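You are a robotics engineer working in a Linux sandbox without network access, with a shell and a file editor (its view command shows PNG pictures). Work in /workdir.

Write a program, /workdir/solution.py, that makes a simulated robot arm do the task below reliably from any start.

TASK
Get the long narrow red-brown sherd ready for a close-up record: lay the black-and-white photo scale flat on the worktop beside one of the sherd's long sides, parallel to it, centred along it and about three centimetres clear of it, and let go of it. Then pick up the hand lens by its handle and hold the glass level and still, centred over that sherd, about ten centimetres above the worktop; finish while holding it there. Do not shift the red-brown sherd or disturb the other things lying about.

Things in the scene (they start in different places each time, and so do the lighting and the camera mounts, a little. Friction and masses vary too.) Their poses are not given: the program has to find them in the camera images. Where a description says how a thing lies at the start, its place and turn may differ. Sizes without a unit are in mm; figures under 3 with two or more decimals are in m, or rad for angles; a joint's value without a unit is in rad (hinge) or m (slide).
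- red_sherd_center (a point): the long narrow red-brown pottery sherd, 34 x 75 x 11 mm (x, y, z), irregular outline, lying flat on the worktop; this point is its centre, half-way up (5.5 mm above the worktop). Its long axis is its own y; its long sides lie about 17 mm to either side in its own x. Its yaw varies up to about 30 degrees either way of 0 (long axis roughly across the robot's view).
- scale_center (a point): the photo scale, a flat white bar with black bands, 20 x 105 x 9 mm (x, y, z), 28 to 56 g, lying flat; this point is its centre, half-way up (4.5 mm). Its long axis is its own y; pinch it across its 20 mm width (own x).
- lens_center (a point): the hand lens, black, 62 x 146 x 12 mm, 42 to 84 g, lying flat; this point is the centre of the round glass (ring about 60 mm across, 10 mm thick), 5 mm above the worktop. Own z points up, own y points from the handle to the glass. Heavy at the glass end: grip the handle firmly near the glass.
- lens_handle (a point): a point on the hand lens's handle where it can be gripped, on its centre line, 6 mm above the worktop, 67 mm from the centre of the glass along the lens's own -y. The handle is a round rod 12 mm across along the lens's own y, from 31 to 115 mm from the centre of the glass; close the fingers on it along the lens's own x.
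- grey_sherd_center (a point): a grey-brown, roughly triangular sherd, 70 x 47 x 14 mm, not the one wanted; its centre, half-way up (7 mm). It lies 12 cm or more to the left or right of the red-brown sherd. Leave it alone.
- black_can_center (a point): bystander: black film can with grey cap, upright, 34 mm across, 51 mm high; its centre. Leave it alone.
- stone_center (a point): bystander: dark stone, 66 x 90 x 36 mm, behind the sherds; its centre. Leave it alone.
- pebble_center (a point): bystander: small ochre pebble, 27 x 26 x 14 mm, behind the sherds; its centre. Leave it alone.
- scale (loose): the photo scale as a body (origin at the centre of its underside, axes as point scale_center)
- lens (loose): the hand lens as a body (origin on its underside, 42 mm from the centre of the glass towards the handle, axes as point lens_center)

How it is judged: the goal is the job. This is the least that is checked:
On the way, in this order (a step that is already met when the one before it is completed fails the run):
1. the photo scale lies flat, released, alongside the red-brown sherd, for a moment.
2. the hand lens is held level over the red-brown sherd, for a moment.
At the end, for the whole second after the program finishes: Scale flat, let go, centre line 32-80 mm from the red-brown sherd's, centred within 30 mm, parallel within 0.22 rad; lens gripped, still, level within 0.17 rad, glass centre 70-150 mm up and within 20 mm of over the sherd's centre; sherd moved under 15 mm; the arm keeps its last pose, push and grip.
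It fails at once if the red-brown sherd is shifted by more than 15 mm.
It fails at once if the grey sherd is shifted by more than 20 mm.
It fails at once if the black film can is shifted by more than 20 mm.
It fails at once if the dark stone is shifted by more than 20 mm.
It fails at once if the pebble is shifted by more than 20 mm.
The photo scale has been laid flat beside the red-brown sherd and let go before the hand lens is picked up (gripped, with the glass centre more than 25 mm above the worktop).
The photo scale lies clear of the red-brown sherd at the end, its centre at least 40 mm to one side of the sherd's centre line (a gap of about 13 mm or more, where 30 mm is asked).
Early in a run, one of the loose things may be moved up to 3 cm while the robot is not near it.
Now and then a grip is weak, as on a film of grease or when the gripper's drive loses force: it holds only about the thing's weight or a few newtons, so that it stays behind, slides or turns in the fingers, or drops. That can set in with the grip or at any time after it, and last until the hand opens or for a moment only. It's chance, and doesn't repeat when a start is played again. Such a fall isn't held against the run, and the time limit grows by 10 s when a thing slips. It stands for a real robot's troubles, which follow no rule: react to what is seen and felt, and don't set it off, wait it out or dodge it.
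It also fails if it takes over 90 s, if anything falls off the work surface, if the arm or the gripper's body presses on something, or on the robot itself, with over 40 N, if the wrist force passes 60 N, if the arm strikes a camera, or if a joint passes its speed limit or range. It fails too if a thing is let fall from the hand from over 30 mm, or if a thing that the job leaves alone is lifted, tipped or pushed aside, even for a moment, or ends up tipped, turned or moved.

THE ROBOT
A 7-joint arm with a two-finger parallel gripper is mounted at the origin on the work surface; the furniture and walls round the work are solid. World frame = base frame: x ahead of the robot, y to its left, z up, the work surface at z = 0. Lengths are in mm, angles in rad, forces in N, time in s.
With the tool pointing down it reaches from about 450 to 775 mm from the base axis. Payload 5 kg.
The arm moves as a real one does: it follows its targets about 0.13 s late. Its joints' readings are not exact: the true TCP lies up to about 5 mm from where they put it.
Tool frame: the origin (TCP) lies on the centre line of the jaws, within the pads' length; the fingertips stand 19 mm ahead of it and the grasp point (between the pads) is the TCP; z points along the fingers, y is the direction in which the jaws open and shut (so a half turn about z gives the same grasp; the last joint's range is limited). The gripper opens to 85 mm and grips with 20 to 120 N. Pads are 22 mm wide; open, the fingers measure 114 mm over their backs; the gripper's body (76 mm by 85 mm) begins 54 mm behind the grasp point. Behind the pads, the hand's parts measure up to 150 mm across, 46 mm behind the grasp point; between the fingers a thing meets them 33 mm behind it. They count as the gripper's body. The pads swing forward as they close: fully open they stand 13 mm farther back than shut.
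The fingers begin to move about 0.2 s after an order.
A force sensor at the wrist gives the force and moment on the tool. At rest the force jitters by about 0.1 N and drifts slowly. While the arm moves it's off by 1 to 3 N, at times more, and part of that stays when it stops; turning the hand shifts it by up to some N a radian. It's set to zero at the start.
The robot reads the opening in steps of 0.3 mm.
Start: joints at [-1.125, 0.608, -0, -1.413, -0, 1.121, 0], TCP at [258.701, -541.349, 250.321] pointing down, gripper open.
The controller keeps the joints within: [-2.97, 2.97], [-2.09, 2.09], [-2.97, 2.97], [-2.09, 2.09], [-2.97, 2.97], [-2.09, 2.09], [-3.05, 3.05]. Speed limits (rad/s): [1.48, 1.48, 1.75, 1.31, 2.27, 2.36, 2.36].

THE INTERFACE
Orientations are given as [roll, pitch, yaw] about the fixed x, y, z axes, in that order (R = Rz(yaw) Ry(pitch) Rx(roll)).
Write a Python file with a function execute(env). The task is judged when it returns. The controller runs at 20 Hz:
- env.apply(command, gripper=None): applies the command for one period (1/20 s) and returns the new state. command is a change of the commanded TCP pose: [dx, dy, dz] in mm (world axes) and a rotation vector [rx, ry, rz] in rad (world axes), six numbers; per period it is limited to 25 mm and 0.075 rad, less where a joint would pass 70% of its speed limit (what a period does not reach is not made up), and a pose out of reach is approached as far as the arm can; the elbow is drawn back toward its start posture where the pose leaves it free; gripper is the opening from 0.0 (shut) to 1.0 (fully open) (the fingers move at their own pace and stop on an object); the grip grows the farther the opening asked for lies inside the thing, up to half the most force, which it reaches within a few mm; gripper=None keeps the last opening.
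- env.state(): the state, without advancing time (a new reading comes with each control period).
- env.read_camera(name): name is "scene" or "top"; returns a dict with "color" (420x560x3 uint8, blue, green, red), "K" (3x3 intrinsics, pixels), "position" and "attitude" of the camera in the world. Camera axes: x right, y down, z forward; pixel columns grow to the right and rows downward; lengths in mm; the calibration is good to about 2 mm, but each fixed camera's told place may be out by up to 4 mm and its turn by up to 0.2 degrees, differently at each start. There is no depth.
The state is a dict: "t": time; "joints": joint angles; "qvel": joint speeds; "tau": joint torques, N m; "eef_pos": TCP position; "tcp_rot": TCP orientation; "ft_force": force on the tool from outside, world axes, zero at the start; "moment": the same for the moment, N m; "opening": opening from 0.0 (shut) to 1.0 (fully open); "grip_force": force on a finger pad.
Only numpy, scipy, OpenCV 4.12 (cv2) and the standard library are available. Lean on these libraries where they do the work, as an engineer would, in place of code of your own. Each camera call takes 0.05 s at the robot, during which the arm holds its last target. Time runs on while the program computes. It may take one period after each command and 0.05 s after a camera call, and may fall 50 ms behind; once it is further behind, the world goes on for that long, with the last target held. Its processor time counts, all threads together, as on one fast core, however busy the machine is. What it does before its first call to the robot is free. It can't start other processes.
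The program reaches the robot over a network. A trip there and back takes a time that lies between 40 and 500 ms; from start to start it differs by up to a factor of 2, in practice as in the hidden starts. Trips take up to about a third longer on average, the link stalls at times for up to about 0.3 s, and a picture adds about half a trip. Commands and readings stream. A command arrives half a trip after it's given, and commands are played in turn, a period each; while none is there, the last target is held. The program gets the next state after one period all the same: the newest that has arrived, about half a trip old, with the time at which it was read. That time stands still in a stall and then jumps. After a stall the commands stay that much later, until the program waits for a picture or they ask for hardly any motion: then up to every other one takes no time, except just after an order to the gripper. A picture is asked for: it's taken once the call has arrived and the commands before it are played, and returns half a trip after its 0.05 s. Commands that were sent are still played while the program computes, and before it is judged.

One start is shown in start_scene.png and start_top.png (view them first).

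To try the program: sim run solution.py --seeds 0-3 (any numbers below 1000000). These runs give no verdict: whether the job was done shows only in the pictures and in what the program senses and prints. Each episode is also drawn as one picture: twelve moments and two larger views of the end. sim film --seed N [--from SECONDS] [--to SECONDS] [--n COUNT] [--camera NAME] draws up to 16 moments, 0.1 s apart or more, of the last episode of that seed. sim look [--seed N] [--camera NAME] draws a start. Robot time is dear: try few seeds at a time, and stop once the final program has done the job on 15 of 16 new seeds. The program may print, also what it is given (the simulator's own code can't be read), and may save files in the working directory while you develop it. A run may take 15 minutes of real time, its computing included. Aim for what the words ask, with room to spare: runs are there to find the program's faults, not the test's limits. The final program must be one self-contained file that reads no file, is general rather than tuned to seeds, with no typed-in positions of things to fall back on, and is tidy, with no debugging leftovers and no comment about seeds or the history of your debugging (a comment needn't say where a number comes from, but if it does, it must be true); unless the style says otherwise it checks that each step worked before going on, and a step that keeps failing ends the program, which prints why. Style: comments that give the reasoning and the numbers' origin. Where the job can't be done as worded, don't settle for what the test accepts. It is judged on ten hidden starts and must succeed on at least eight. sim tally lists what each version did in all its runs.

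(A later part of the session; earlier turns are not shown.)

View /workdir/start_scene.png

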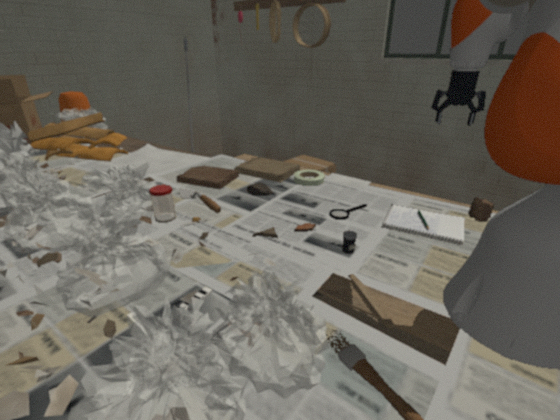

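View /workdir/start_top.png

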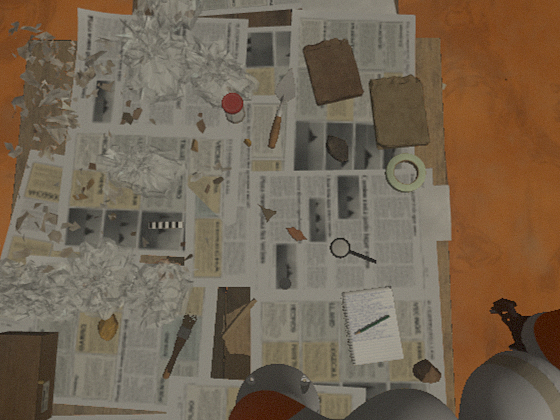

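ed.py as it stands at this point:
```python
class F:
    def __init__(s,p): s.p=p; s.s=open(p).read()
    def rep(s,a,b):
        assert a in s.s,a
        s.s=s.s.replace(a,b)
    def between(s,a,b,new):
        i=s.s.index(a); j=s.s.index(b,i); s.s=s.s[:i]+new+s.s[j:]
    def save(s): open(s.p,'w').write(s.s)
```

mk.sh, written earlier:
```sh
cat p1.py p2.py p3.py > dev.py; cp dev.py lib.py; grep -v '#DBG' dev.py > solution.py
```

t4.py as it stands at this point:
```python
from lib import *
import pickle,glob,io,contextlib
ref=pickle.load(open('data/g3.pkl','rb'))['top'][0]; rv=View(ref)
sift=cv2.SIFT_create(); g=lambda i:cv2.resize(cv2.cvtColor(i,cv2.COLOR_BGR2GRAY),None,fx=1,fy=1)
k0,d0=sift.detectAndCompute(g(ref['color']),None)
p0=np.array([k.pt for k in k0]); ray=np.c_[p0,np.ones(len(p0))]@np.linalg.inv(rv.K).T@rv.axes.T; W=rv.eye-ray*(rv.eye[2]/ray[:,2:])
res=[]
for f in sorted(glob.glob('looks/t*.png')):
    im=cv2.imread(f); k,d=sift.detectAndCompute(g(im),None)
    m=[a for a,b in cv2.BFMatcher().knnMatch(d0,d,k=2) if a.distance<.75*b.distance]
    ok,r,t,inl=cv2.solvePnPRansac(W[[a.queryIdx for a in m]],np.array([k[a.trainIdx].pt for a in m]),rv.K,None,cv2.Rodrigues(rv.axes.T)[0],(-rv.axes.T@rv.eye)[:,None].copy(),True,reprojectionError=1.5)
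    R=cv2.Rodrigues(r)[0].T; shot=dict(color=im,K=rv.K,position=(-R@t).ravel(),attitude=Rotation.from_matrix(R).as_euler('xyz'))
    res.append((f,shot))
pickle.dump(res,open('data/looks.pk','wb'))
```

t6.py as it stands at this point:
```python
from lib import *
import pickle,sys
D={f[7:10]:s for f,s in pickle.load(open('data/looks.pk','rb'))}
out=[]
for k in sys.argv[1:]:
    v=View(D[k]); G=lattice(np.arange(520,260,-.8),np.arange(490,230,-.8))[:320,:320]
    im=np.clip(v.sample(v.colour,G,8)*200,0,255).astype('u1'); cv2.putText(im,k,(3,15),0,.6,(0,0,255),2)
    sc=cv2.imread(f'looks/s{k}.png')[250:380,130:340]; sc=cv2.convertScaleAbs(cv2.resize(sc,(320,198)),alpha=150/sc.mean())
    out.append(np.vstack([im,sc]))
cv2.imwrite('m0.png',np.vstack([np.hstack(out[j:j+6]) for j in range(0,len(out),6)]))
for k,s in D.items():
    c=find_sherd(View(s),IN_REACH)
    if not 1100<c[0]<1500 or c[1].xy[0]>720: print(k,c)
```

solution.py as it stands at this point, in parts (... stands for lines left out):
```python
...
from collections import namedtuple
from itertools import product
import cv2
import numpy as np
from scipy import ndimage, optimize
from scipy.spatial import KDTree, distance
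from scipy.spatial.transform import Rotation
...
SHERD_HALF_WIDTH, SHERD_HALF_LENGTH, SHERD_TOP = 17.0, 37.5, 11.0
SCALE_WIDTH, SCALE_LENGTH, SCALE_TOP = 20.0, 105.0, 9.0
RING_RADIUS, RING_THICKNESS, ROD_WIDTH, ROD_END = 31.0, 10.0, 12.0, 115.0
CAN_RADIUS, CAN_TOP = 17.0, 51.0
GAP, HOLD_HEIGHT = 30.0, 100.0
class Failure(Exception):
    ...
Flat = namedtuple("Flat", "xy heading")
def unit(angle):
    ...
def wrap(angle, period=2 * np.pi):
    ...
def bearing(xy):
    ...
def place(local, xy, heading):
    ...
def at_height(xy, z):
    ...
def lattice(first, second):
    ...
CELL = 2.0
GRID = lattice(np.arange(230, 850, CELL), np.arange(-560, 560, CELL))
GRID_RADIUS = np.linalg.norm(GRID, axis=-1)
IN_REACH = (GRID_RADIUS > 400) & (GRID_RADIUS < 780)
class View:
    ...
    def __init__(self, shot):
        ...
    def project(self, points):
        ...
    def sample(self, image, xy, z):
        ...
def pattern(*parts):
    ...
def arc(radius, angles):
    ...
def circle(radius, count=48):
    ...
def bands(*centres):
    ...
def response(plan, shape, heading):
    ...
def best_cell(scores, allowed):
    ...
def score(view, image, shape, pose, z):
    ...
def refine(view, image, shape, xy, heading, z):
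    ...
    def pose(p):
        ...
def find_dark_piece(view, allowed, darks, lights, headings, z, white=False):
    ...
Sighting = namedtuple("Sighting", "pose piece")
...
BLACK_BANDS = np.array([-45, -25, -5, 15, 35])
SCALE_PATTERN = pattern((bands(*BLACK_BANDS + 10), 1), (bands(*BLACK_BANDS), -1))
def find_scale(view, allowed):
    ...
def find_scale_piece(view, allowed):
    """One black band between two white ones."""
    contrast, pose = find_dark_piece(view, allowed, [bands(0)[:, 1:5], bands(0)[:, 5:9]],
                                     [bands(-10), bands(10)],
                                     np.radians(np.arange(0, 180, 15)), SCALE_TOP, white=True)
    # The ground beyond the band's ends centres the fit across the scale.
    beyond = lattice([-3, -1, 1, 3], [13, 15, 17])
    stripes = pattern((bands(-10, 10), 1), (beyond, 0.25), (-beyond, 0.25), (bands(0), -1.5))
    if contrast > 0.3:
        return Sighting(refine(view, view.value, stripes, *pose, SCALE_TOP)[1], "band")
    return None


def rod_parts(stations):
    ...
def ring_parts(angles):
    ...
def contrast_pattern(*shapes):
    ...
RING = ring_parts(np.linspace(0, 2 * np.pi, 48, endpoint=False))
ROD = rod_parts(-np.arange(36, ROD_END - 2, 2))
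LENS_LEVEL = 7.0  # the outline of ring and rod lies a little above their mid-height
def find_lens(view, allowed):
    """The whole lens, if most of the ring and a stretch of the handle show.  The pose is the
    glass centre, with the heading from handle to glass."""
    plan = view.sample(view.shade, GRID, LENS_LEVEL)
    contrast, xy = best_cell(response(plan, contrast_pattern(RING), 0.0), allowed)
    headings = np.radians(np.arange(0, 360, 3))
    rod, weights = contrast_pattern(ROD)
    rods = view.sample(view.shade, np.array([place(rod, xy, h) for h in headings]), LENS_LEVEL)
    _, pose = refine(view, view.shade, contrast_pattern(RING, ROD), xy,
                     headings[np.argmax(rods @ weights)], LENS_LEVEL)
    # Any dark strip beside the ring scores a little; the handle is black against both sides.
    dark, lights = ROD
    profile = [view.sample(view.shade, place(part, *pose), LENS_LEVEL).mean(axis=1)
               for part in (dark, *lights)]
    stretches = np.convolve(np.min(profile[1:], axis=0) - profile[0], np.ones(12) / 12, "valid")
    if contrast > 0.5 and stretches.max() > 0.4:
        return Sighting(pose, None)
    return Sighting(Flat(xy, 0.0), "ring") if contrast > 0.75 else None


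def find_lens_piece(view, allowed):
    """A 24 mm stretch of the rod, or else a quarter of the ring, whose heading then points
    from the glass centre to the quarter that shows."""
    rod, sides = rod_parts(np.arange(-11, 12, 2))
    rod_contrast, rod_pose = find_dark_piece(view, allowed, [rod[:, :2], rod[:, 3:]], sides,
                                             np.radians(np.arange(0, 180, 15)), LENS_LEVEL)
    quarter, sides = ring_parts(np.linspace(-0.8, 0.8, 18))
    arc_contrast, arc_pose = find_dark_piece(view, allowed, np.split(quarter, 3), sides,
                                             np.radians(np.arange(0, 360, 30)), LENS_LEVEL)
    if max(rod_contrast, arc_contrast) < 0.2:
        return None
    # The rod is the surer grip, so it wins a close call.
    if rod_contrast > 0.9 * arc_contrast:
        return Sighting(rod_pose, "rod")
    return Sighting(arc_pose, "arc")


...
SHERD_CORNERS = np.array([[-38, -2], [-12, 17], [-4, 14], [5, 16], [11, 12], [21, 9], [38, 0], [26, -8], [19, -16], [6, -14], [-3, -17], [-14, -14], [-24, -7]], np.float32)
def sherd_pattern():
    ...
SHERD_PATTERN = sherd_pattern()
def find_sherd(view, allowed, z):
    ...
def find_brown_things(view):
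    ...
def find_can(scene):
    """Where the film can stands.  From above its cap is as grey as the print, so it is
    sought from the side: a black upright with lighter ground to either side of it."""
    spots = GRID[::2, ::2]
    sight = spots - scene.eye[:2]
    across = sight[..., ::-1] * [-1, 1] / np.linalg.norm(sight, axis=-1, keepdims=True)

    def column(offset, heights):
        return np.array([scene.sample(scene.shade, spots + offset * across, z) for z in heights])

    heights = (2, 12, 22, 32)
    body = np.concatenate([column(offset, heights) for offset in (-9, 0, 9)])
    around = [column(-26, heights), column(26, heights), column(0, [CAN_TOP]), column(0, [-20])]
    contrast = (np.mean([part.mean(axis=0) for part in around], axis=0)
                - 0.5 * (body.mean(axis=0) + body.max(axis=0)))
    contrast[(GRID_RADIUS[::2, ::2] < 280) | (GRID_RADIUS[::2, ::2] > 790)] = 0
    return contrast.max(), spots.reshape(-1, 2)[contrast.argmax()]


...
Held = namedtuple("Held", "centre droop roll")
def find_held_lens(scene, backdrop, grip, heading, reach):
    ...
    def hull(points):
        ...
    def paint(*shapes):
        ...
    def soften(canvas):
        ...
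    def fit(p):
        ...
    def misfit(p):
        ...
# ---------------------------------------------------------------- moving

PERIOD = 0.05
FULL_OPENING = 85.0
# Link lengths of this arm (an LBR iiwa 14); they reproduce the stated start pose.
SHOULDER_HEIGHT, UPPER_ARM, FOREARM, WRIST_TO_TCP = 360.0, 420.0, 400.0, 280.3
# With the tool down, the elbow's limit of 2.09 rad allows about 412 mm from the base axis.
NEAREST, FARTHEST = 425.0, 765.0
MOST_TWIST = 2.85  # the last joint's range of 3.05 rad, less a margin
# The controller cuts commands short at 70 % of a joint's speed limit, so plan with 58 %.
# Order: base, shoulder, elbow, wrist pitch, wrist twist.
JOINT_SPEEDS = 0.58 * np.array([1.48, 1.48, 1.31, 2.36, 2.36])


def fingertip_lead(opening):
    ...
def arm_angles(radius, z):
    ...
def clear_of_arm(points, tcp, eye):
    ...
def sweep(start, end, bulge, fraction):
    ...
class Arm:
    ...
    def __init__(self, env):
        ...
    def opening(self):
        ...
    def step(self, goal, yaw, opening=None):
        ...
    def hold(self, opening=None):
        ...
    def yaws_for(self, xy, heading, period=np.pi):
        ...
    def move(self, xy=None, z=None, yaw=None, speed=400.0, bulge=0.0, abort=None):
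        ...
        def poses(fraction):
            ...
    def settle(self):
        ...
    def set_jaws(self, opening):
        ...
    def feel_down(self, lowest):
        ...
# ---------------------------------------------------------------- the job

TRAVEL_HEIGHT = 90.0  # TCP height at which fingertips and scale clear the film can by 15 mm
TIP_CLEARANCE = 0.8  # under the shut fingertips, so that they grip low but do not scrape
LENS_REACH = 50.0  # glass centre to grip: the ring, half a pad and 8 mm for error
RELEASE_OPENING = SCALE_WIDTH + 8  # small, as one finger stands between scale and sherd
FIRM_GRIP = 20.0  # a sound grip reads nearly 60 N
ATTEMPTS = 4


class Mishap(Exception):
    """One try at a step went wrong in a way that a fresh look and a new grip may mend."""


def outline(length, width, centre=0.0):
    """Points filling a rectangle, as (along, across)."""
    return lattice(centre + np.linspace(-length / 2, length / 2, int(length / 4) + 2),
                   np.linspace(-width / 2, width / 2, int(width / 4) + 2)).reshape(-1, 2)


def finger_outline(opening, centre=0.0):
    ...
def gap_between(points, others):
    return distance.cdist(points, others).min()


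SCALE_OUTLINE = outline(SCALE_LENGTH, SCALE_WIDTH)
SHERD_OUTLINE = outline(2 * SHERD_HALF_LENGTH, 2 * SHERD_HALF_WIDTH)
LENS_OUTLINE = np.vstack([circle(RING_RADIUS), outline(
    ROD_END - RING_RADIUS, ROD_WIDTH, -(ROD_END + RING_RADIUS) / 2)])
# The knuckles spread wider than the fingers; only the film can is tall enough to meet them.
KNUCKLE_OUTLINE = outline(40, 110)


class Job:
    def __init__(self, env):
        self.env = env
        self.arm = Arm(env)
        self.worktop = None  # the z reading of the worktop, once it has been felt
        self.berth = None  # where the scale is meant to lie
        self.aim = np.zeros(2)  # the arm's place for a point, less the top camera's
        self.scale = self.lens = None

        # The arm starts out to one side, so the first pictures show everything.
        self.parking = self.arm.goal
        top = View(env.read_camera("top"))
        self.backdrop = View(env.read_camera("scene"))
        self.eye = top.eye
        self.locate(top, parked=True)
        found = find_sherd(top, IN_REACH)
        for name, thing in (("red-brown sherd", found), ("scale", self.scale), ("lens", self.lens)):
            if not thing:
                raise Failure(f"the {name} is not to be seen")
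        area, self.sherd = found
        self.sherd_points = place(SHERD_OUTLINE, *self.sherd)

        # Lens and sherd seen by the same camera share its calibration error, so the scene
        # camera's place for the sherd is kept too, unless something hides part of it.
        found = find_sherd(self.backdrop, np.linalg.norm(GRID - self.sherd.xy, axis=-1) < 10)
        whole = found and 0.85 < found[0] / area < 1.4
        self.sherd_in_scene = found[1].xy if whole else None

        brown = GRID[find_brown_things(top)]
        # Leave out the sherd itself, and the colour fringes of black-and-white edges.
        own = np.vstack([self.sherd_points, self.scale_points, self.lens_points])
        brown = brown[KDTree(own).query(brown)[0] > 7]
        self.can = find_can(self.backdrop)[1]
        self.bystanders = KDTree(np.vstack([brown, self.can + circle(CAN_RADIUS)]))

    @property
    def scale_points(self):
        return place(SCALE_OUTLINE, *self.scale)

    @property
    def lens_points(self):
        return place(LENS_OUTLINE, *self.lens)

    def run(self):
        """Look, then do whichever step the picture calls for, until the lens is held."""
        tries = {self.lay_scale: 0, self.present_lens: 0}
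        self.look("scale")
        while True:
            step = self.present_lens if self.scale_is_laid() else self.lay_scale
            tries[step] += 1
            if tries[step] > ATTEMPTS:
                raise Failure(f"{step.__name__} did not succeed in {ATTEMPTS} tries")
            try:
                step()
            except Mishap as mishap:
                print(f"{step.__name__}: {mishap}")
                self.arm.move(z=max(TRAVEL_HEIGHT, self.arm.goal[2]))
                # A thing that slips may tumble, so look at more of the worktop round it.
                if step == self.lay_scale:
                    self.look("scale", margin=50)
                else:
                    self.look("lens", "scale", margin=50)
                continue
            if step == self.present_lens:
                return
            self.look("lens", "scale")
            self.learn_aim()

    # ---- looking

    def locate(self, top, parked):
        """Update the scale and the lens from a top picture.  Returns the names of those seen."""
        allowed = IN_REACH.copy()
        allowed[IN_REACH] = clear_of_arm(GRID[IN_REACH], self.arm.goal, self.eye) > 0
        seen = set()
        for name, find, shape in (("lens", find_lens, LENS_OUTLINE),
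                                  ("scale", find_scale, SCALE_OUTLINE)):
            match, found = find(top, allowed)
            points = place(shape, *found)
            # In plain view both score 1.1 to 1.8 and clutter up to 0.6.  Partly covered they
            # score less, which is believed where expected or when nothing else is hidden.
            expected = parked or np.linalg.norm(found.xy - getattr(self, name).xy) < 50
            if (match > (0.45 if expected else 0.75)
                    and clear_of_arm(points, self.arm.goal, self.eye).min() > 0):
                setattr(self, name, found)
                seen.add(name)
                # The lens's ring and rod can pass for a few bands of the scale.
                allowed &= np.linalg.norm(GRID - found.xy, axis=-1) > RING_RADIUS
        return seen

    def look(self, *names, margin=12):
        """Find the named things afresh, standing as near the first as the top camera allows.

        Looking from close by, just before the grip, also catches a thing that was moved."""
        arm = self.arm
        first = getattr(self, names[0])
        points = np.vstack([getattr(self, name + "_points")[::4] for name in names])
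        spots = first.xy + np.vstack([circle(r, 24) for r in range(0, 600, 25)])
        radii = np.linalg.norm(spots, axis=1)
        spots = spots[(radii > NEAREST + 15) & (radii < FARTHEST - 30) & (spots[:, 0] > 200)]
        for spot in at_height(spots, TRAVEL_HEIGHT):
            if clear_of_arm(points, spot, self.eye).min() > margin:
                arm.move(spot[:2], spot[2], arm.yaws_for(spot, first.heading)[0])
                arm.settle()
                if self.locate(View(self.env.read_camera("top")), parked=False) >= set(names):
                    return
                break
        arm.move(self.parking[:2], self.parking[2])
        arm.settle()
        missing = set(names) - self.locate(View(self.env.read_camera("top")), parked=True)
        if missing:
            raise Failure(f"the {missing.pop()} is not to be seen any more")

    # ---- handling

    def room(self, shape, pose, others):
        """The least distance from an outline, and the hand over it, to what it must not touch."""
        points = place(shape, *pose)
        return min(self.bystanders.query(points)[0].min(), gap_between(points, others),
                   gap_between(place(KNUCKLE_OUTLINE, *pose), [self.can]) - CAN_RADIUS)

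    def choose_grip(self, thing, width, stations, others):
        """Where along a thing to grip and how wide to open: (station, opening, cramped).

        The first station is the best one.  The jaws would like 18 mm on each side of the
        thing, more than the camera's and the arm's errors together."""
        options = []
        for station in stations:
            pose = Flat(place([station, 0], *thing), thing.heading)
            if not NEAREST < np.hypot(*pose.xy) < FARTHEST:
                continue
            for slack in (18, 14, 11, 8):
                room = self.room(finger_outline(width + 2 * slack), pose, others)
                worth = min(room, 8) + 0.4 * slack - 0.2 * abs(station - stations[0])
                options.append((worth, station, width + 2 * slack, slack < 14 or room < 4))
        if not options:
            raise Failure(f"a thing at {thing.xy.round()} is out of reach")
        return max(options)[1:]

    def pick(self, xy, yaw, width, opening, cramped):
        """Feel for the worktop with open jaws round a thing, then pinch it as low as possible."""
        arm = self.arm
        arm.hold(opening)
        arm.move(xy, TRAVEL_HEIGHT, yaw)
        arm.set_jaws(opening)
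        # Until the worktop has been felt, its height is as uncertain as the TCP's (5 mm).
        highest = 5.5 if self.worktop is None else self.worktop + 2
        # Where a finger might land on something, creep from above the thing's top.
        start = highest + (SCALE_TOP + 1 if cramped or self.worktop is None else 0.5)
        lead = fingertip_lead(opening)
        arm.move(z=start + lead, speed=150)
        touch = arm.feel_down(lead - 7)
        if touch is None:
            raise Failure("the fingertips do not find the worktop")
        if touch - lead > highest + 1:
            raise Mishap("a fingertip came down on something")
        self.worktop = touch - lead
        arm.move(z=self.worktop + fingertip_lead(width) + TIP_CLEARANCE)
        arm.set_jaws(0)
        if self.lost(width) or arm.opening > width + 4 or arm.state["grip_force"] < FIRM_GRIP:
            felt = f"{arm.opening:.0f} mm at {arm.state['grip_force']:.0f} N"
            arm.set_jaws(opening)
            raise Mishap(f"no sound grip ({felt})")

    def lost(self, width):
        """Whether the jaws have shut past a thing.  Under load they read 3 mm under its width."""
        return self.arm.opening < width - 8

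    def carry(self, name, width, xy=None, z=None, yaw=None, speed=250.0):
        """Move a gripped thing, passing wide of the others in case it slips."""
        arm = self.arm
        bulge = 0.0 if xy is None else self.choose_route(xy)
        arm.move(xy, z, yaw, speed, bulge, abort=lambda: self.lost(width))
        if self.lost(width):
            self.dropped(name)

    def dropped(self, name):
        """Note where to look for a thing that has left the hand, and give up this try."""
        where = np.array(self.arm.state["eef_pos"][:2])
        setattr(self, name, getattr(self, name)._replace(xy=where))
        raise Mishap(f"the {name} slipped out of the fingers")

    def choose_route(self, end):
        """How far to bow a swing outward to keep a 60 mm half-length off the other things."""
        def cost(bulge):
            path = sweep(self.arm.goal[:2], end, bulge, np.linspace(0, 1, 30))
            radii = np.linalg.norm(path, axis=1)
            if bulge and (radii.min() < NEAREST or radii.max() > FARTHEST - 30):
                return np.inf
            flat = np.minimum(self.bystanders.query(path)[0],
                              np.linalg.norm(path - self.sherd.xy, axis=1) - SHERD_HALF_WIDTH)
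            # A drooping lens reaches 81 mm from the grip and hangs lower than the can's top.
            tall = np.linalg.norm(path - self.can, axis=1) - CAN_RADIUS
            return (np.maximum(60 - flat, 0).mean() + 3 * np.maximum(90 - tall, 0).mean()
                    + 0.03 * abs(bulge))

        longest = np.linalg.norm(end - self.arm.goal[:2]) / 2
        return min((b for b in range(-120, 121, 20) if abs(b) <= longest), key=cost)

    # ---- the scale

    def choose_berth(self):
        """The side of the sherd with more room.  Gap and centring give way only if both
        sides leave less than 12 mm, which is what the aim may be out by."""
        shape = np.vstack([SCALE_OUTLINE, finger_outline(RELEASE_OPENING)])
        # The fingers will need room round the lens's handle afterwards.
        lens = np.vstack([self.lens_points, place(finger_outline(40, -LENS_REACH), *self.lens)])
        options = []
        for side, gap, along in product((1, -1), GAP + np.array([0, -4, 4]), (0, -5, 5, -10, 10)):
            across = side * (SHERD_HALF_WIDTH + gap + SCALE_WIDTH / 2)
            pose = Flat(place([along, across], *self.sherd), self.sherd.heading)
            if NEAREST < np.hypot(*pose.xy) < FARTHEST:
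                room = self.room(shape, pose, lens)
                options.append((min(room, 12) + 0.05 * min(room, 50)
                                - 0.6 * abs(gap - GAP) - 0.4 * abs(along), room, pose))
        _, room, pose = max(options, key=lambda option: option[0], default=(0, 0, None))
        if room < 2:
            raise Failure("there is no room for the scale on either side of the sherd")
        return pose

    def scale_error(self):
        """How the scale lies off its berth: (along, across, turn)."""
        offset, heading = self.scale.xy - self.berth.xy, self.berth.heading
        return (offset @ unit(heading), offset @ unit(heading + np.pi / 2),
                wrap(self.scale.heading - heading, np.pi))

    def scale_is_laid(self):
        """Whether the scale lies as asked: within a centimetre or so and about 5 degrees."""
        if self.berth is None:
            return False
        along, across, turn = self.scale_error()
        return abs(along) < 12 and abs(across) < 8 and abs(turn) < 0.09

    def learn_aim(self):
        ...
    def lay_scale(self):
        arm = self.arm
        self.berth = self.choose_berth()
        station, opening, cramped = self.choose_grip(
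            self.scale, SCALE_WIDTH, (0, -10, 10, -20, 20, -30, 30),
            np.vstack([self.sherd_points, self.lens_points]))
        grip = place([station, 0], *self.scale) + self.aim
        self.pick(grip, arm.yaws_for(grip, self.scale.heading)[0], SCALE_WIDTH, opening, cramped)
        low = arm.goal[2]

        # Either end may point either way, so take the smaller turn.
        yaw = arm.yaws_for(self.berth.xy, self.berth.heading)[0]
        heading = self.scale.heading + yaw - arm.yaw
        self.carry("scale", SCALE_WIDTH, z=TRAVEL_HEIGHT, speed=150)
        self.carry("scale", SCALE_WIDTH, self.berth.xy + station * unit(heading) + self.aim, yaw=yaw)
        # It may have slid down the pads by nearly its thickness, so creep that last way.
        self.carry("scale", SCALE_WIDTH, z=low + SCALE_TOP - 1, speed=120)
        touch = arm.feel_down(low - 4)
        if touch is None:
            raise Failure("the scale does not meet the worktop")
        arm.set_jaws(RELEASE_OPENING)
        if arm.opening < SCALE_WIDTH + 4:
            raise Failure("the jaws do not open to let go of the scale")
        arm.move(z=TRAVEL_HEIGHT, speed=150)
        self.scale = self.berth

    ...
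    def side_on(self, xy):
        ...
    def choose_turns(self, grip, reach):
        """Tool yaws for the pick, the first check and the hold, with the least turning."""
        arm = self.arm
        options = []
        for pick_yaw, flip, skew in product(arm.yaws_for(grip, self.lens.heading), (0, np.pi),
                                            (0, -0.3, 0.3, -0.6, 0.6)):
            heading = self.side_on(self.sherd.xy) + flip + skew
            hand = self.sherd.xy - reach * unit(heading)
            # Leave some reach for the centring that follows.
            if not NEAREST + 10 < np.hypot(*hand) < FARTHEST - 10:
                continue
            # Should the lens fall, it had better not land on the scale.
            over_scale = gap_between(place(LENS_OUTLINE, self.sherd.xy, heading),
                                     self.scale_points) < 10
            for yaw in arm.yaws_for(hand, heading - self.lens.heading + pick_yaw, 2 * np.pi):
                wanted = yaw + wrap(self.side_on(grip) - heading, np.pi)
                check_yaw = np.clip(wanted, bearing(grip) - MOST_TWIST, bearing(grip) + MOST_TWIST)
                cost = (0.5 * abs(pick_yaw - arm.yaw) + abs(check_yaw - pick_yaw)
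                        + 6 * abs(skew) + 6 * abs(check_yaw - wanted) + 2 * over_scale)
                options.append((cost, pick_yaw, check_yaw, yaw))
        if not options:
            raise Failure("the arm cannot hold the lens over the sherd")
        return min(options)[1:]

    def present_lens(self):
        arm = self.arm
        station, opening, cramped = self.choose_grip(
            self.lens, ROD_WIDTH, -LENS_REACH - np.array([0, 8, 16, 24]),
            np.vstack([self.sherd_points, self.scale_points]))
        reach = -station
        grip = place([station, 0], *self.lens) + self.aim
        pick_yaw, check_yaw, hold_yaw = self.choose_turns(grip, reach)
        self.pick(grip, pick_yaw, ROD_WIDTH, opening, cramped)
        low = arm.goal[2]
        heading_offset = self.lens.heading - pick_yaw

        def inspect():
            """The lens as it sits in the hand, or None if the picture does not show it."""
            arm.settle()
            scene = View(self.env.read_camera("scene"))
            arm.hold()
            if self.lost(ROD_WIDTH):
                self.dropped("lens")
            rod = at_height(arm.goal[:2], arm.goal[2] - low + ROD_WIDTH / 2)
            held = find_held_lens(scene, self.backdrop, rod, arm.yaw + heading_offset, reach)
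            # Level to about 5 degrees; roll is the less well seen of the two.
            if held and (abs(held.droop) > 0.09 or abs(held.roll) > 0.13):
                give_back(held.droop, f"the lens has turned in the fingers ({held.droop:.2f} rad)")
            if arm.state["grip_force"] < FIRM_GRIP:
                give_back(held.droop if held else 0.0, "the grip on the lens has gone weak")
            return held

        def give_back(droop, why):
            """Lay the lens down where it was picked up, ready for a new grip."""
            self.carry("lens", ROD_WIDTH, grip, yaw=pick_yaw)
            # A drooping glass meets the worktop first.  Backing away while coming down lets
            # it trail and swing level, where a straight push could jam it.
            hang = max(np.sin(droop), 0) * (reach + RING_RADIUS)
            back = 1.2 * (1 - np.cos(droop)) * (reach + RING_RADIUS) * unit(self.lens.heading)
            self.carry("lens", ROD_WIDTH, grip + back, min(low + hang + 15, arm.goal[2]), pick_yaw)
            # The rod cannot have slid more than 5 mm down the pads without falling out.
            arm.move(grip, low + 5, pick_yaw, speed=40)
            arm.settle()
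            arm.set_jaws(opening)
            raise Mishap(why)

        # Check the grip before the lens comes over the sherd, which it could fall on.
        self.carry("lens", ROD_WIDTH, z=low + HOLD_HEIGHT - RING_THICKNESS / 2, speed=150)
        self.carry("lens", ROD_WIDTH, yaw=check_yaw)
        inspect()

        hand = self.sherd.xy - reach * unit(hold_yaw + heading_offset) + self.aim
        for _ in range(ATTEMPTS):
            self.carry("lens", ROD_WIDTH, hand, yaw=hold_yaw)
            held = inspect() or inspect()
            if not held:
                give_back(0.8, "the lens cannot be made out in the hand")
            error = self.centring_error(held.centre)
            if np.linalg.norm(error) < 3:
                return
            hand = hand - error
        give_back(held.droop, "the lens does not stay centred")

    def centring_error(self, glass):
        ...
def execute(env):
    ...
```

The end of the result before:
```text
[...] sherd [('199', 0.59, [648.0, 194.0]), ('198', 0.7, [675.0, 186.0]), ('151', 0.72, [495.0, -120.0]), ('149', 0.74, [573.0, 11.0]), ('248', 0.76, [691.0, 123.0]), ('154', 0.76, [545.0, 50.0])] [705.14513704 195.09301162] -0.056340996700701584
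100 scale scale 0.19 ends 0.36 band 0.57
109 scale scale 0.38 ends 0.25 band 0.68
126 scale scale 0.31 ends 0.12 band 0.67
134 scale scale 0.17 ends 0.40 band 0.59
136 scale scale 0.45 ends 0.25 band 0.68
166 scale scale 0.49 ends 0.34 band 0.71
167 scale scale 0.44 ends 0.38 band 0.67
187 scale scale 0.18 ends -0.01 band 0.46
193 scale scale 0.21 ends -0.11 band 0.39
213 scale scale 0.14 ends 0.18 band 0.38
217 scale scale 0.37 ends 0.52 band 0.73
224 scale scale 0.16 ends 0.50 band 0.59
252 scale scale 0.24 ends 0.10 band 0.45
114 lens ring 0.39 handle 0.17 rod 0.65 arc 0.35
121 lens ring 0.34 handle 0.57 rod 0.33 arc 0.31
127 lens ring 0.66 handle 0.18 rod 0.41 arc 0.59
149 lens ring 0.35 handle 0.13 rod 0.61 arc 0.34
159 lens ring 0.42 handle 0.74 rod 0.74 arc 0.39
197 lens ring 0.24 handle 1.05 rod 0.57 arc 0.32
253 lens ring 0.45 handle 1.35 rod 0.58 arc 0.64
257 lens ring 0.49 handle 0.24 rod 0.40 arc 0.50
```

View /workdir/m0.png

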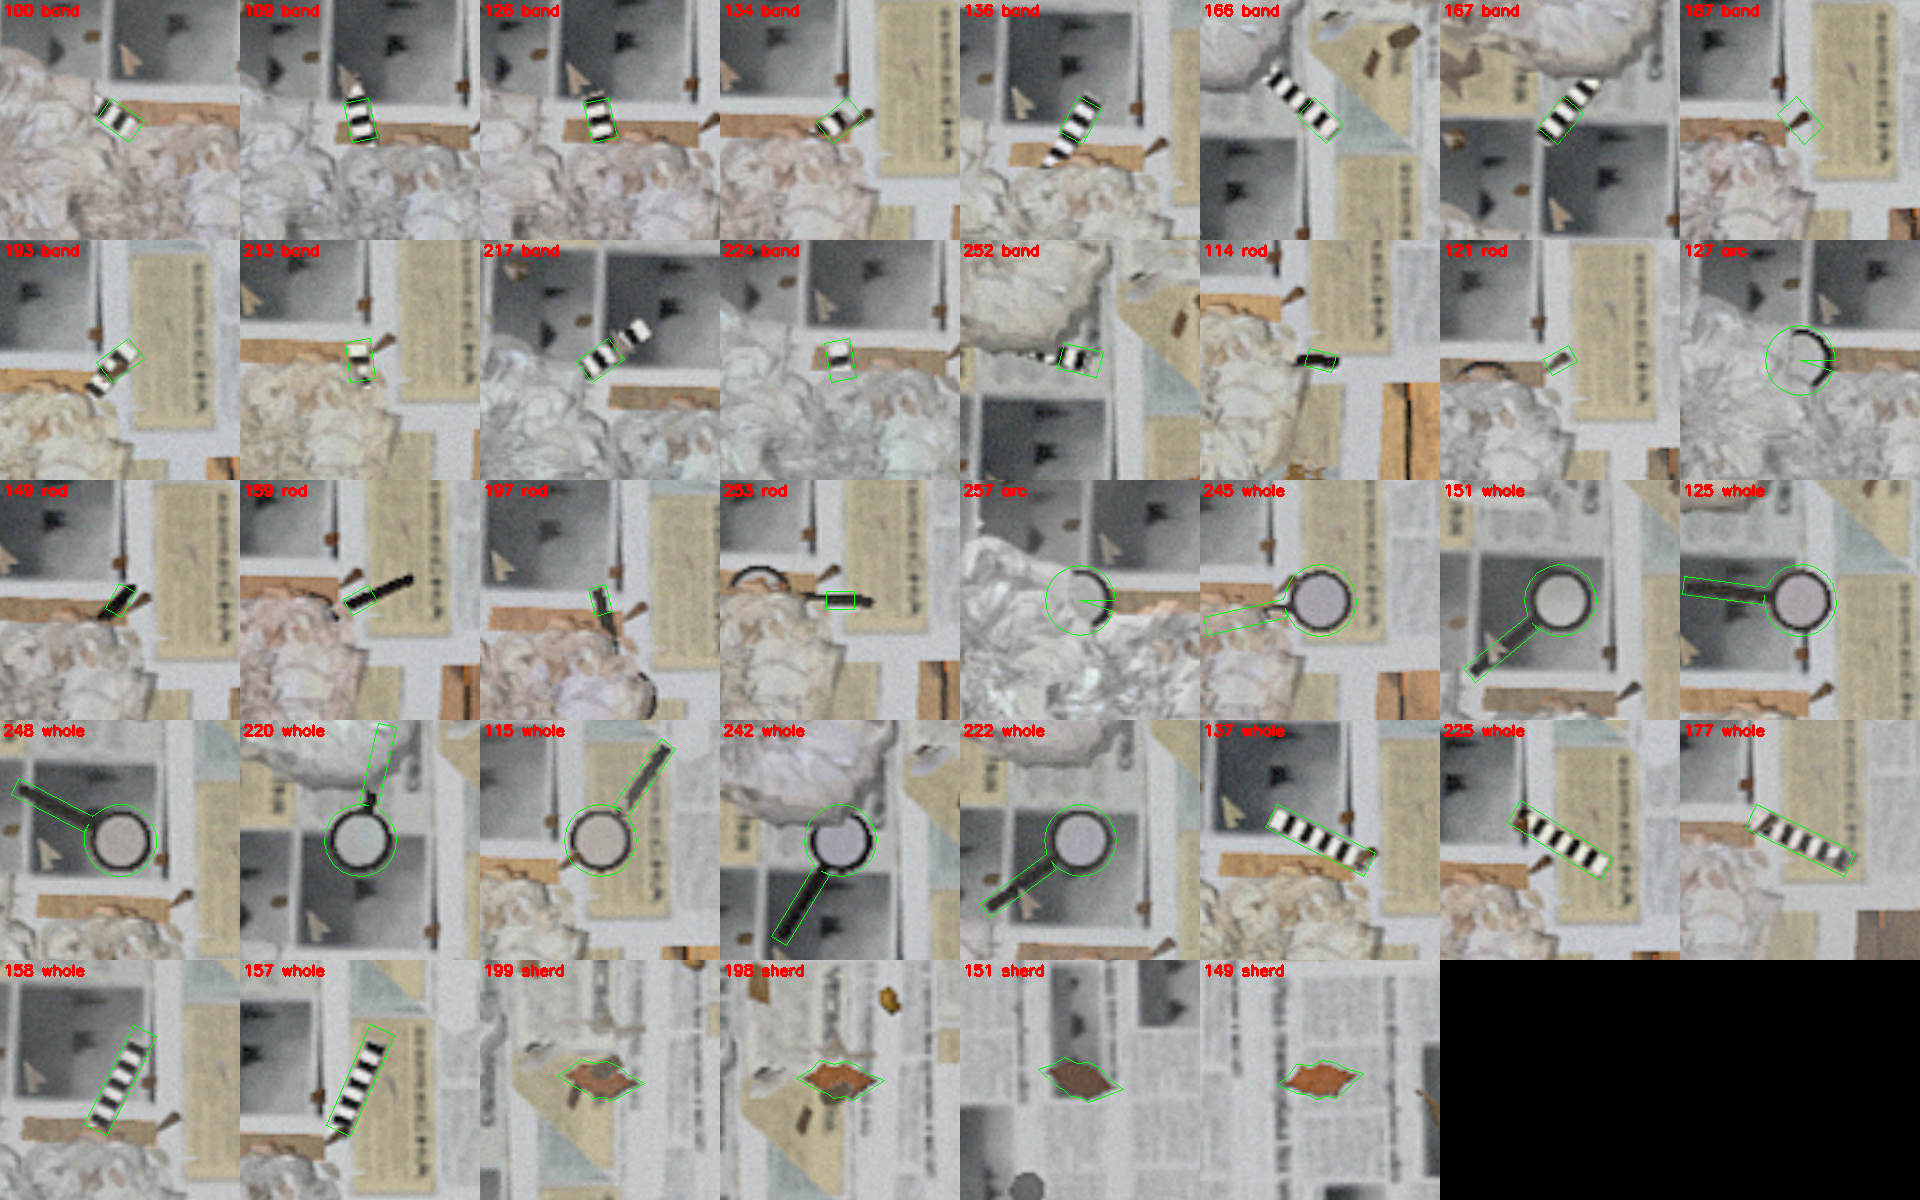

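```bash
cd /workdir; python3 - <<'E'
from ed import F
f=F('p1.py')
f.rep("if contrast > 0.3:","if contrast > 0.35:")
f.rep("max(rod_contrast, arc_contrast) < 0.2","max(rod_contrast, arc_contrast) < 0.28")
f.rep('''"""The whole lens, if most of the ring and a stretch of the handle show.  The pose is the
    glass centre, with the heading from handle to glass."""''','''"""The whole lens if most of the ring and a stretch of the handle show, or else a ring
    alone.  The pose is the glass centre, with the heading from handle to glass."""''')
f.save()
f=F('p3.py')
f.rep("NEAREST, FARTHEST = 425.0, 765.0","NEAREST, FARTHEST = 420.0, 765.0")
f.between("class Job:","    # ---- handling",'''def cells_away_from(points, margin):
    return KDTree(points).query(GRID, distance_upper_bound=margin)[0] > margin


class Item:
    """What is known of the scale or the lens."""

    def __init__(self, name, shape, find, find_piece):
        self.name, self.shape, self.find, self.find_piece = name, shape, find, find_piece
        self.pose = self.piece = None  # as in a Sighting
        self.tries = 0

    @property
    def points(self):
        return place(circle(50) if self.piece else self.shape, *self.pose)


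class Job:
    def __init__(self, env):
        self.env = env
        self.arm = Arm(env)
        self.scale = Item("scale", SCALE_OUTLINE, find_scale, find_scale_piece)
        self.lens = Item("lens", LENS_OUTLINE, find_lens, find_lens_piece)
        self.worktop = None  # the z reading of the worktop, once it has been felt
        self.berth = None  # where the scale is meant to lie
        self.aim = np.zeros(2)  # the arm's place for a point, less the top camera's
        self.worth_trying = IN_REACH & (GRID_RADIUS > NEAREST + 3)  # where to seek pieces

        # The arm starts out to one side, so the first pictures show everything.
        self.parking = self.arm.goal
        top = View(env.read_camera("top"))
        self.backdrop = View(env.read_camera("scene"))
        self.eye = top.eye
        likeness, self.sherd = find_sherd(top, IN_REACH, SHERD_TOP - 1)
        if likeness < 0.45:
            raise Failure("the red-brown sherd is not to be seen")
        self.sherd_points = place(SHERD_OUTLINE, *self.sherd)
        for item in self.locate(top, [self.lens, self.scale], parked=True):
            raise Failure(f"the {item.name} is not to be seen")

        # Lens and sherd seen by one camera share its calibration error, so the scene camera's
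        # place for the sherd is kept too, unless something hides part of it.  From the side
        # the red patch takes in some of the edge, which lowers its mean height.
        likeness, pose = find_sherd(self.backdrop, ~cells_away_from([self.sherd.xy], 25), 7.0)
        whole = likeness > 0.5 and abs(wrap(pose.heading - self.sherd.heading, np.pi)) < 0.2
        self.sherd_in_scene = pose.xy if whole else None

        # Leave out the sherd itself, and the colour fringes of black-and-white edges.
        own = np.vstack([self.sherd_points, self.scale.points, self.lens.points])
        brown = GRID[find_brown_things(top) & cells_away_from(own, 7)]
        self.can = find_can(self.backdrop)
        self.bystanders = KDTree(np.vstack([brown, self.can + circle(CAN_RADIUS)]))
        print("sherd", self.sherd.xy.round(1), round(self.sherd.heading, 2), whole and (self.sherd_in_scene - self.sherd.xy).round(1), "can", self.can)  #DBG

    def run(self):
        """Look, then do whichever step the picture calls for, until the lens is held."""
        self.look([self.scale])
        while True:
            item = self.lens if self.scale_is_laid() else self.scale
            item.tries += 1
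            if item.tries > ATTEMPTS:
                raise Failure(f"the {item.name} is not in place after {ATTEMPTS} tries")
            # Work on the lens might knock the scale, so that is looked at again as well.
            watched = [item] if item is self.scale else [self.lens, self.scale]
            try:
                if item.piece:
                    self.uncover(item)
                    self.look(watched)
                elif item is self.scale:
                    self.lay_scale()
                    self.look([self.lens, self.scale])
                    self.learn_aim()
                else:
                    self.present_lens()
                    return
            except Mishap as mishap:
                print(f"Trying again: {mishap}.")
                self.arm.move(z=max(TRAVEL_HEIGHT, self.arm.goal[2]))
                # A thing that slips may tumble, so look at more of the worktop round it.
                self.look(watched, margin=50)

    def others(self, item):
        """The points of the job's other two things."""
        return np.vstack([self.sherd_points,
                          (self.lens if item is self.scale else self.scale).points])

    # ---- looking

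    def locate(self, top, wanted, parked):
        """Update the scale and the lens from a top picture.  Returns the wanted ones not seen."""
        clear = np.zeros(IN_REACH.shape)
        clear[IN_REACH] = clear_of_arm(GRID[IN_REACH], self.arm.goal, self.eye)
        missing, taken = [], [self.sherd_points]
        for item in (self.lens, self.scale):
            seen = item.find(top, clear > 0)
            # The black hand can pass for part of either thing, so stay off its outline.
            if seen and clear_of_arm(place(item.shape, *seen.pose),
                                     self.arm.goal, self.eye).min() > 0:
                item.pose, item.piece = seen
                taken.append(item.points)
            elif item in wanted:
                missing.append(item)
            elif item.pose:
                taken.append(item.points)
        # A thing seen whole before is more likely behind the arm than under paper.
        for item in [item for item in missing if parked or item.piece]:
            seen = item.find_piece(
                top, self.worth_trying & (clear > 15) & cells_away_from(np.vstack(taken), 35))
            if seen:
                item.pose, item.piece = seen
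                missing.remove(item)
        print("  t %.1f" % self.arm.state["t"], [(i.name, i.pose and (i.pose.xy.round(1).tolist(), round(float(i.pose.heading), 2)), i.piece) for i in (self.scale, self.lens)], "missing", [i.name for i in missing], "sherd moved", (find_sherd(top, IN_REACH & (clear > 0), 10.)[1].xy - self.sherd.xy).round(1) if clear_of_arm(self.sherd_points, self.arm.goal, self.eye).min() > 0 else None)  #DBG
        return missing

    def look(self, items, margin=12):
        """Find the items afresh, standing as near the first as the top camera allows.

        Looking from close by, just before the grip, also catches a thing that was moved.
        If one is not seen the arm stands farther off, and at last goes back to its start."""
        arm = self.arm
        points = np.vstack([item.points[::4] for item in items])
        spots = items[0].pose.xy + np.vstack([circle(r, 24) for r in range(0, 600, 25)])
        radii = np.linalg.norm(spots, axis=1)
        spots = spots[(radii > NEAREST + 20) & (radii < FARTHEST - 30) & (spots[:, 0] > 200)]
        for least in (margin, margin + 70):
            spot = next((spot for spot in at_height(spots, TRAVEL_HEIGHT)
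                         if clear_of_arm(points, spot, self.eye).min() > least), None)
            if spot is not None:
                arm.move(spot[:2], spot[2], arm.yaws_for(spot, items[0].pose.heading)[0])
                arm.settle()
                if not self.locate(View(self.env.read_camera("top")), items, parked=False):
                    return
        arm.move(self.parking[:2], self.parking[2])
        arm.settle()
        for item in self.locate(View(self.env.read_camera("top")), items, parked=True):
            raise Failure(f"the {item.name} is not to be seen any more")

''')
f.between("    def room(","    def choose_grip",'''    def room(self, shape, pose, others):
        """The least distance from an outline, and the hand over it, to what it must not touch.
        An overlap counts below zero, and more so the larger it is."""
        points = place(shape, *pose)
        gaps = np.concatenate([self.bystanders.query(points)[0],
                               distance.cdist(points, others).min(axis=1)])
        knuckles = gap_between(place(KNUCKLE_OUTLINE, *pose), [self.can]) - CAN_RADIUS
        return min(gaps.min() - 0.2 * np.sum(gaps < CELL), knuckles)

''')
f.rep("def choose_grip(self, thing, width, stations, others):","def choose_grip(self, item, width, stations):")
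f.rep("Flat(place([station, 0], *thing), thing.heading)","Flat(place([station, 0], *item.pose), item.pose.heading)")
f.rep("width + 2 * slack), pose, others)","width + 2 * slack), pose, self.others(item))")
f.rep('''f"a thing at {thing.xy.round()} is out of reach"''','''f"the {item.name} is out of reach"''')
f.rep('''    def pick(self, xy, yaw, width, opening, cramped):
        """Feel for the worktop with open jaws round a thing, then pinch it as low as possible."""''','''    def pick(self, xy, yaw, width, opening, cramped, beside=None):
        """Feel for the worktop with open jaws round a thing, then pinch it as low as possible.
        Given `beside`, the jaws come down there and slide over to the thing."""''')
f.rep("        arm.move(xy, TRAVEL_HEIGHT, yaw)\n","        arm.move(xy if beside is None else beside, TRAVEL_HEIGHT, yaw)\n")
f.rep('''        self.worktop = touch - lead
''','''        self.worktop = touch - lead
        if beside is not None:
            arm.move(z=touch + 3)
            arm.move(xy, yaw=yaw, speed=60)
''')
f.rep('''        arm.set_jaws(0)
''','''        arm.set_jaws(0)
''')
f.rep("def carry(self, name, width,","def carry(self, item, width,")
f.rep("self.dropped(name)","self.dropped(item)")
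f.between("    def dropped(","    def choose_route",'''    def dropped(self, item):
        """Note where to look for a thing that has left the hand, and give up this try."""
        item.pose = item.pose._replace(xy=np.array(self.arm.state["eef_pos"][:2]))
        raise Mishap(f"the {item.name} slipped out of the fingers")

''')
f.rep('''    # ---- the scale
''','''    def uncover(self, item):
        """Take a thing by the piece that shows and draw it out from under the paper."""
        arm = self.arm
        xy, heading = item.pose.xy + self.aim, item.pose.heading
        # The open part of the worktop is the middle of the arm's reach.
        inward = bearing([(NEAREST + FARTHEST) / 2, 0] - xy)
        beside = None
        if item.piece == "band":
            width, extent = SCALE_WIDTH, outline(2 * SCALE_LENGTH - 20, 50)
        elif item.piece == "rod":
            width, extent = ROD_WIDTH, outline(2 * ROD_END, 2 * RING_RADIUS)
        else:
            # The handle lies hidden somewhere round the ring.  Sliding in from the open side,
            # a finger can only nudge it, not land on it; each new try comes from a new angle.
            width = 2 * RING_RADIUS - 2
            extent = np.vstack([circle(r) for r in np.linspace(RING_RADIUS, ROD_END, 4)])
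            heading = (heading if item.piece == "arc" else inward) + 0.6 * wrap(item.tries - 1, 3)
            beside = xy + 40 * unit(heading)
        opening = min(width + 36, FULL_OPENING)

        def cost(move):
            end = xy + move[0] * unit(inward + move[1])
            if not NEAREST + 40 < np.hypot(*end) < FARTHEST - 70:
                return np.inf
            room = self.room(extent, Flat(end, heading), self.others(item))
            return -min(room, 15) + 10 * abs(move[1]) + 0.15 * abs(move[0] - 130)

        way, turn = min(product((130, 100, 70), np.linspace(-0.9, 0.9, 7)), key=cost)
        end = xy + way * unit(inward + turn)
        yaw = arm.yaws_for(xy, heading)[0]
        try:
            self.pick(xy, yaw, width, opening, True, beside)
        except Mishap:
            if self.shut_on_nothing:  # then it was only a stain or a scrap
                self.worth_trying &= cells_away_from([item.pose.xy], 15)
            raise
        # 3 mm up clears the worktop; the hidden end may trail on it without harm.
        low = arm.goal[2]
        arm.move(z=low + 3)
        arm.move(end, yaw=np.clip(yaw, bearing(end) - MOST_TWIST, bearing(end) + MOST_TWIST),
                 speed=120)
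        arm.move(z=low + 1.5)
        arm.settle()
        arm.set_jaws(min(width + 14, FULL_OPENING))
        arm.move(z=TRAVEL_HEIGHT, speed=150)
        item.pose = item.pose._replace(xy=end)
        item.piece = item.piece

    # ---- the scale
''')
f.rep("        item.piece = item.piece\n","")
f.rep('''        except Mishap:
            if self.shut_on_nothing:  # then it was only a stain or a scrap
                self.worth_trying &= cells_away_from([item.pose.xy], 15)
            raise''','''        except NothingThere:
            # It was only print or a scrap, so seek the thing elsewhere.
            self.worth_trying &= cells_away_from([item.pose.xy], 15)
            raise''')
f.rep('''def outline(length''','''class NothingThere(Mishap):
    """The jaws shut on nothing."""


def outline(length''')
f.between("        if self.lost(width) or arm.opening > width + 4","    def lost",'''        mishap = None
        if self.lost(width):
            mishap = NothingThere("the jaws shut on nothing")
        elif arm.opening > width + 4 or arm.state["grip_force"] < FIRM_GRIP:
            mishap = Mishap(f"unsound grip ({arm.opening:.0f} mm, {arm.state['grip_force']:.0f} N)")
        if mishap:
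            arm.set_jaws(opening)
            raise mishap

''')
f.rep("self.look(watched)\n","self.look(watched, margin=50)\n")
f.rep("ATTEMPTS = 4","ATTEMPTS = 5")
f.rep("lens = np.vstack([self.lens_points, place(finger_outline(40, -LENS_REACH), *self.lens)])","lens = np.vstack([self.lens.points,\n                          place(finger_outline(40, -LENS_REACH), *self.lens.pose)])")
f.rep("if room < 2:\n","if pose is None or room < -4:\n")
f.rep("offset, heading = self.scale.xy -","offset, heading = self.scale.pose.xy -")
f.rep("self.scale.heading","self.scale.pose.heading"); f.rep("self.lens.heading","self.lens.pose.heading")
f.rep("if self.berth is None:","if self.berth is None or self.scale.piece:")
f.rep('''(0, -10, 10, -20, 20, -30, 30),
            np.vstack([self.sherd_points, self.lens_points]))''','(0, -10, 10, -20, 20, -30, 30))')
f.rep('''np.array([0, 8, 16, 24]),
            np.vstack([self.sherd_points, self.scale_points]))''','np.array([0, 8, 16, 24]))')
f.rep("*self.scale) + self.aim","*self.scale.pose) + self.aim"); f.rep("*self.lens) + self.aim","*self.lens.pose) + self.aim")
f.rep('carry("scale"','carry(self.scale'); f.rep('carry("lens"','carry(self.lens'); f.rep('dropped("lens")','dropped(self.lens)')
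f.rep("self.scale = self.berth","self.scale.pose = self.berth"); f.rep("self.scale_points","self.scale.points")
f.save()
f=F('p1.py'); f.rep("return contrast.max(), spots.reshape","return spots.reshape"); f.save()
E
sh mk.sh; grep -n "self.scale\b[^.,\])]" solution.py
cat > t9.py <<'E'
import lib,pickle,io,contextlib,numpy as np
from lib import *
from multiprocessing import Pool
sc=pickle.load(open('data/g3.pkl','rb'))['scene'][0]
class E:
    def __init__(s,t): s.t=t
    def state(s): return dict(t=0,eef_pos=np.array([258.7,-541.3,250.3]),tcp_rot=[np.pi,0,-1.125])
    def read_camera(s,n): return s.t if n=='top' else sc
def one(a):
    b=io.StringIO()
    with contextlib.redirect_stdout(b):
        try:
            j=Job(E(a[1])); j.berth=j.choose_berth(); g=[None,None]
            if not j.scale.piece: g[0]=j.choose_grip(j.scale,20,(0,-10,10,-20,20,-30,30))
            j.scale.pose,j.scale.piece=j.berth,None
            if not j.lens.piece:
                g[1]=j.choose_grip(j.lens,12,-50-np.array([0,8,16,24])); j.choose_turns(place([g[1][0],0],*j.lens.pose),-g[1][0])
        except Exception as e: return a[0],'ERR '+repr(e),None
    return a[0],[l for l in b.getvalue().split('\n') if 'berth' in l][0],g
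R=Pool(4).map(one,pickle.load(open('data/looks.pk','rb')))
for f,l,g in R:
    if 'ERR' in l or int(l.split(']')[1].split()[0])<20: print(f,l)
from collections import Counter
for i in (0,1): print(Counter(g[i] and tuple(map(float,g[i])) for f,l,g in R if g))
E
python3 t9.py
```

```text
looks/t101.png   berth [423. -25.] 13 [-10.  57.]
looks/t110.png   berth [ 588. -131.] 12 [-0. 57.]
looks/t160.png   berth [432.  -8.] 14 [ 0. 57.]
looks/t187.png   berth [557. 171.] 19 [-0. 57.]
looks/t191.png   berth [ 585. -150.] 15 [10. 57.]
looks/t193.png   berth [ 568. -142.] 19 [  0. -57.]
looks/t194.png   berth [594. 190.] 11 [ -0. -53.]
looks/t198.png   berth [728. 183.] 7 [  0. -53.]
looks/t207.png   berth [540. 194.] 3 [ -0. -61.]
looks/t211.png   berth [600. 174.] 11 [ -0. -53.]
looks/t216.png   berth [622. 187.] -2 [ -0. -57.]
looks/t259.png   berth [437. -22.] 15 [ 0. 57.]
Counter({(0.0, 56.0, 0.0): 129, None: 13, (20.0, 56.0, 0.0): 3, (0.0, 56.0, 1.0): 3, (10.0, 56.0, 0.0): 3, (-10.0, 56.0, 0.0): 3, (30.0, 56.0, 0.0): 2, (10.0, 48.0, 0.0): 1, (0.0, 42.0, 1.0): 1, (-30.0, 56.0, 0.0): 1, (0.0, 48.0, 0.0): 1})
Counter({(-50.0, 48.0, 0.0): 136, None: 11, (-50.0, 48.0, 1.0): 8, (-66.0, 48.0, 0.0): 1, (-74.0, 48.0, 0.0): 1, (-58.0, 34.0, 1.0): 1, (-74.0, 48.0, 1.0): 1, (-66.0, 48.0, 1.0): 1})
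```

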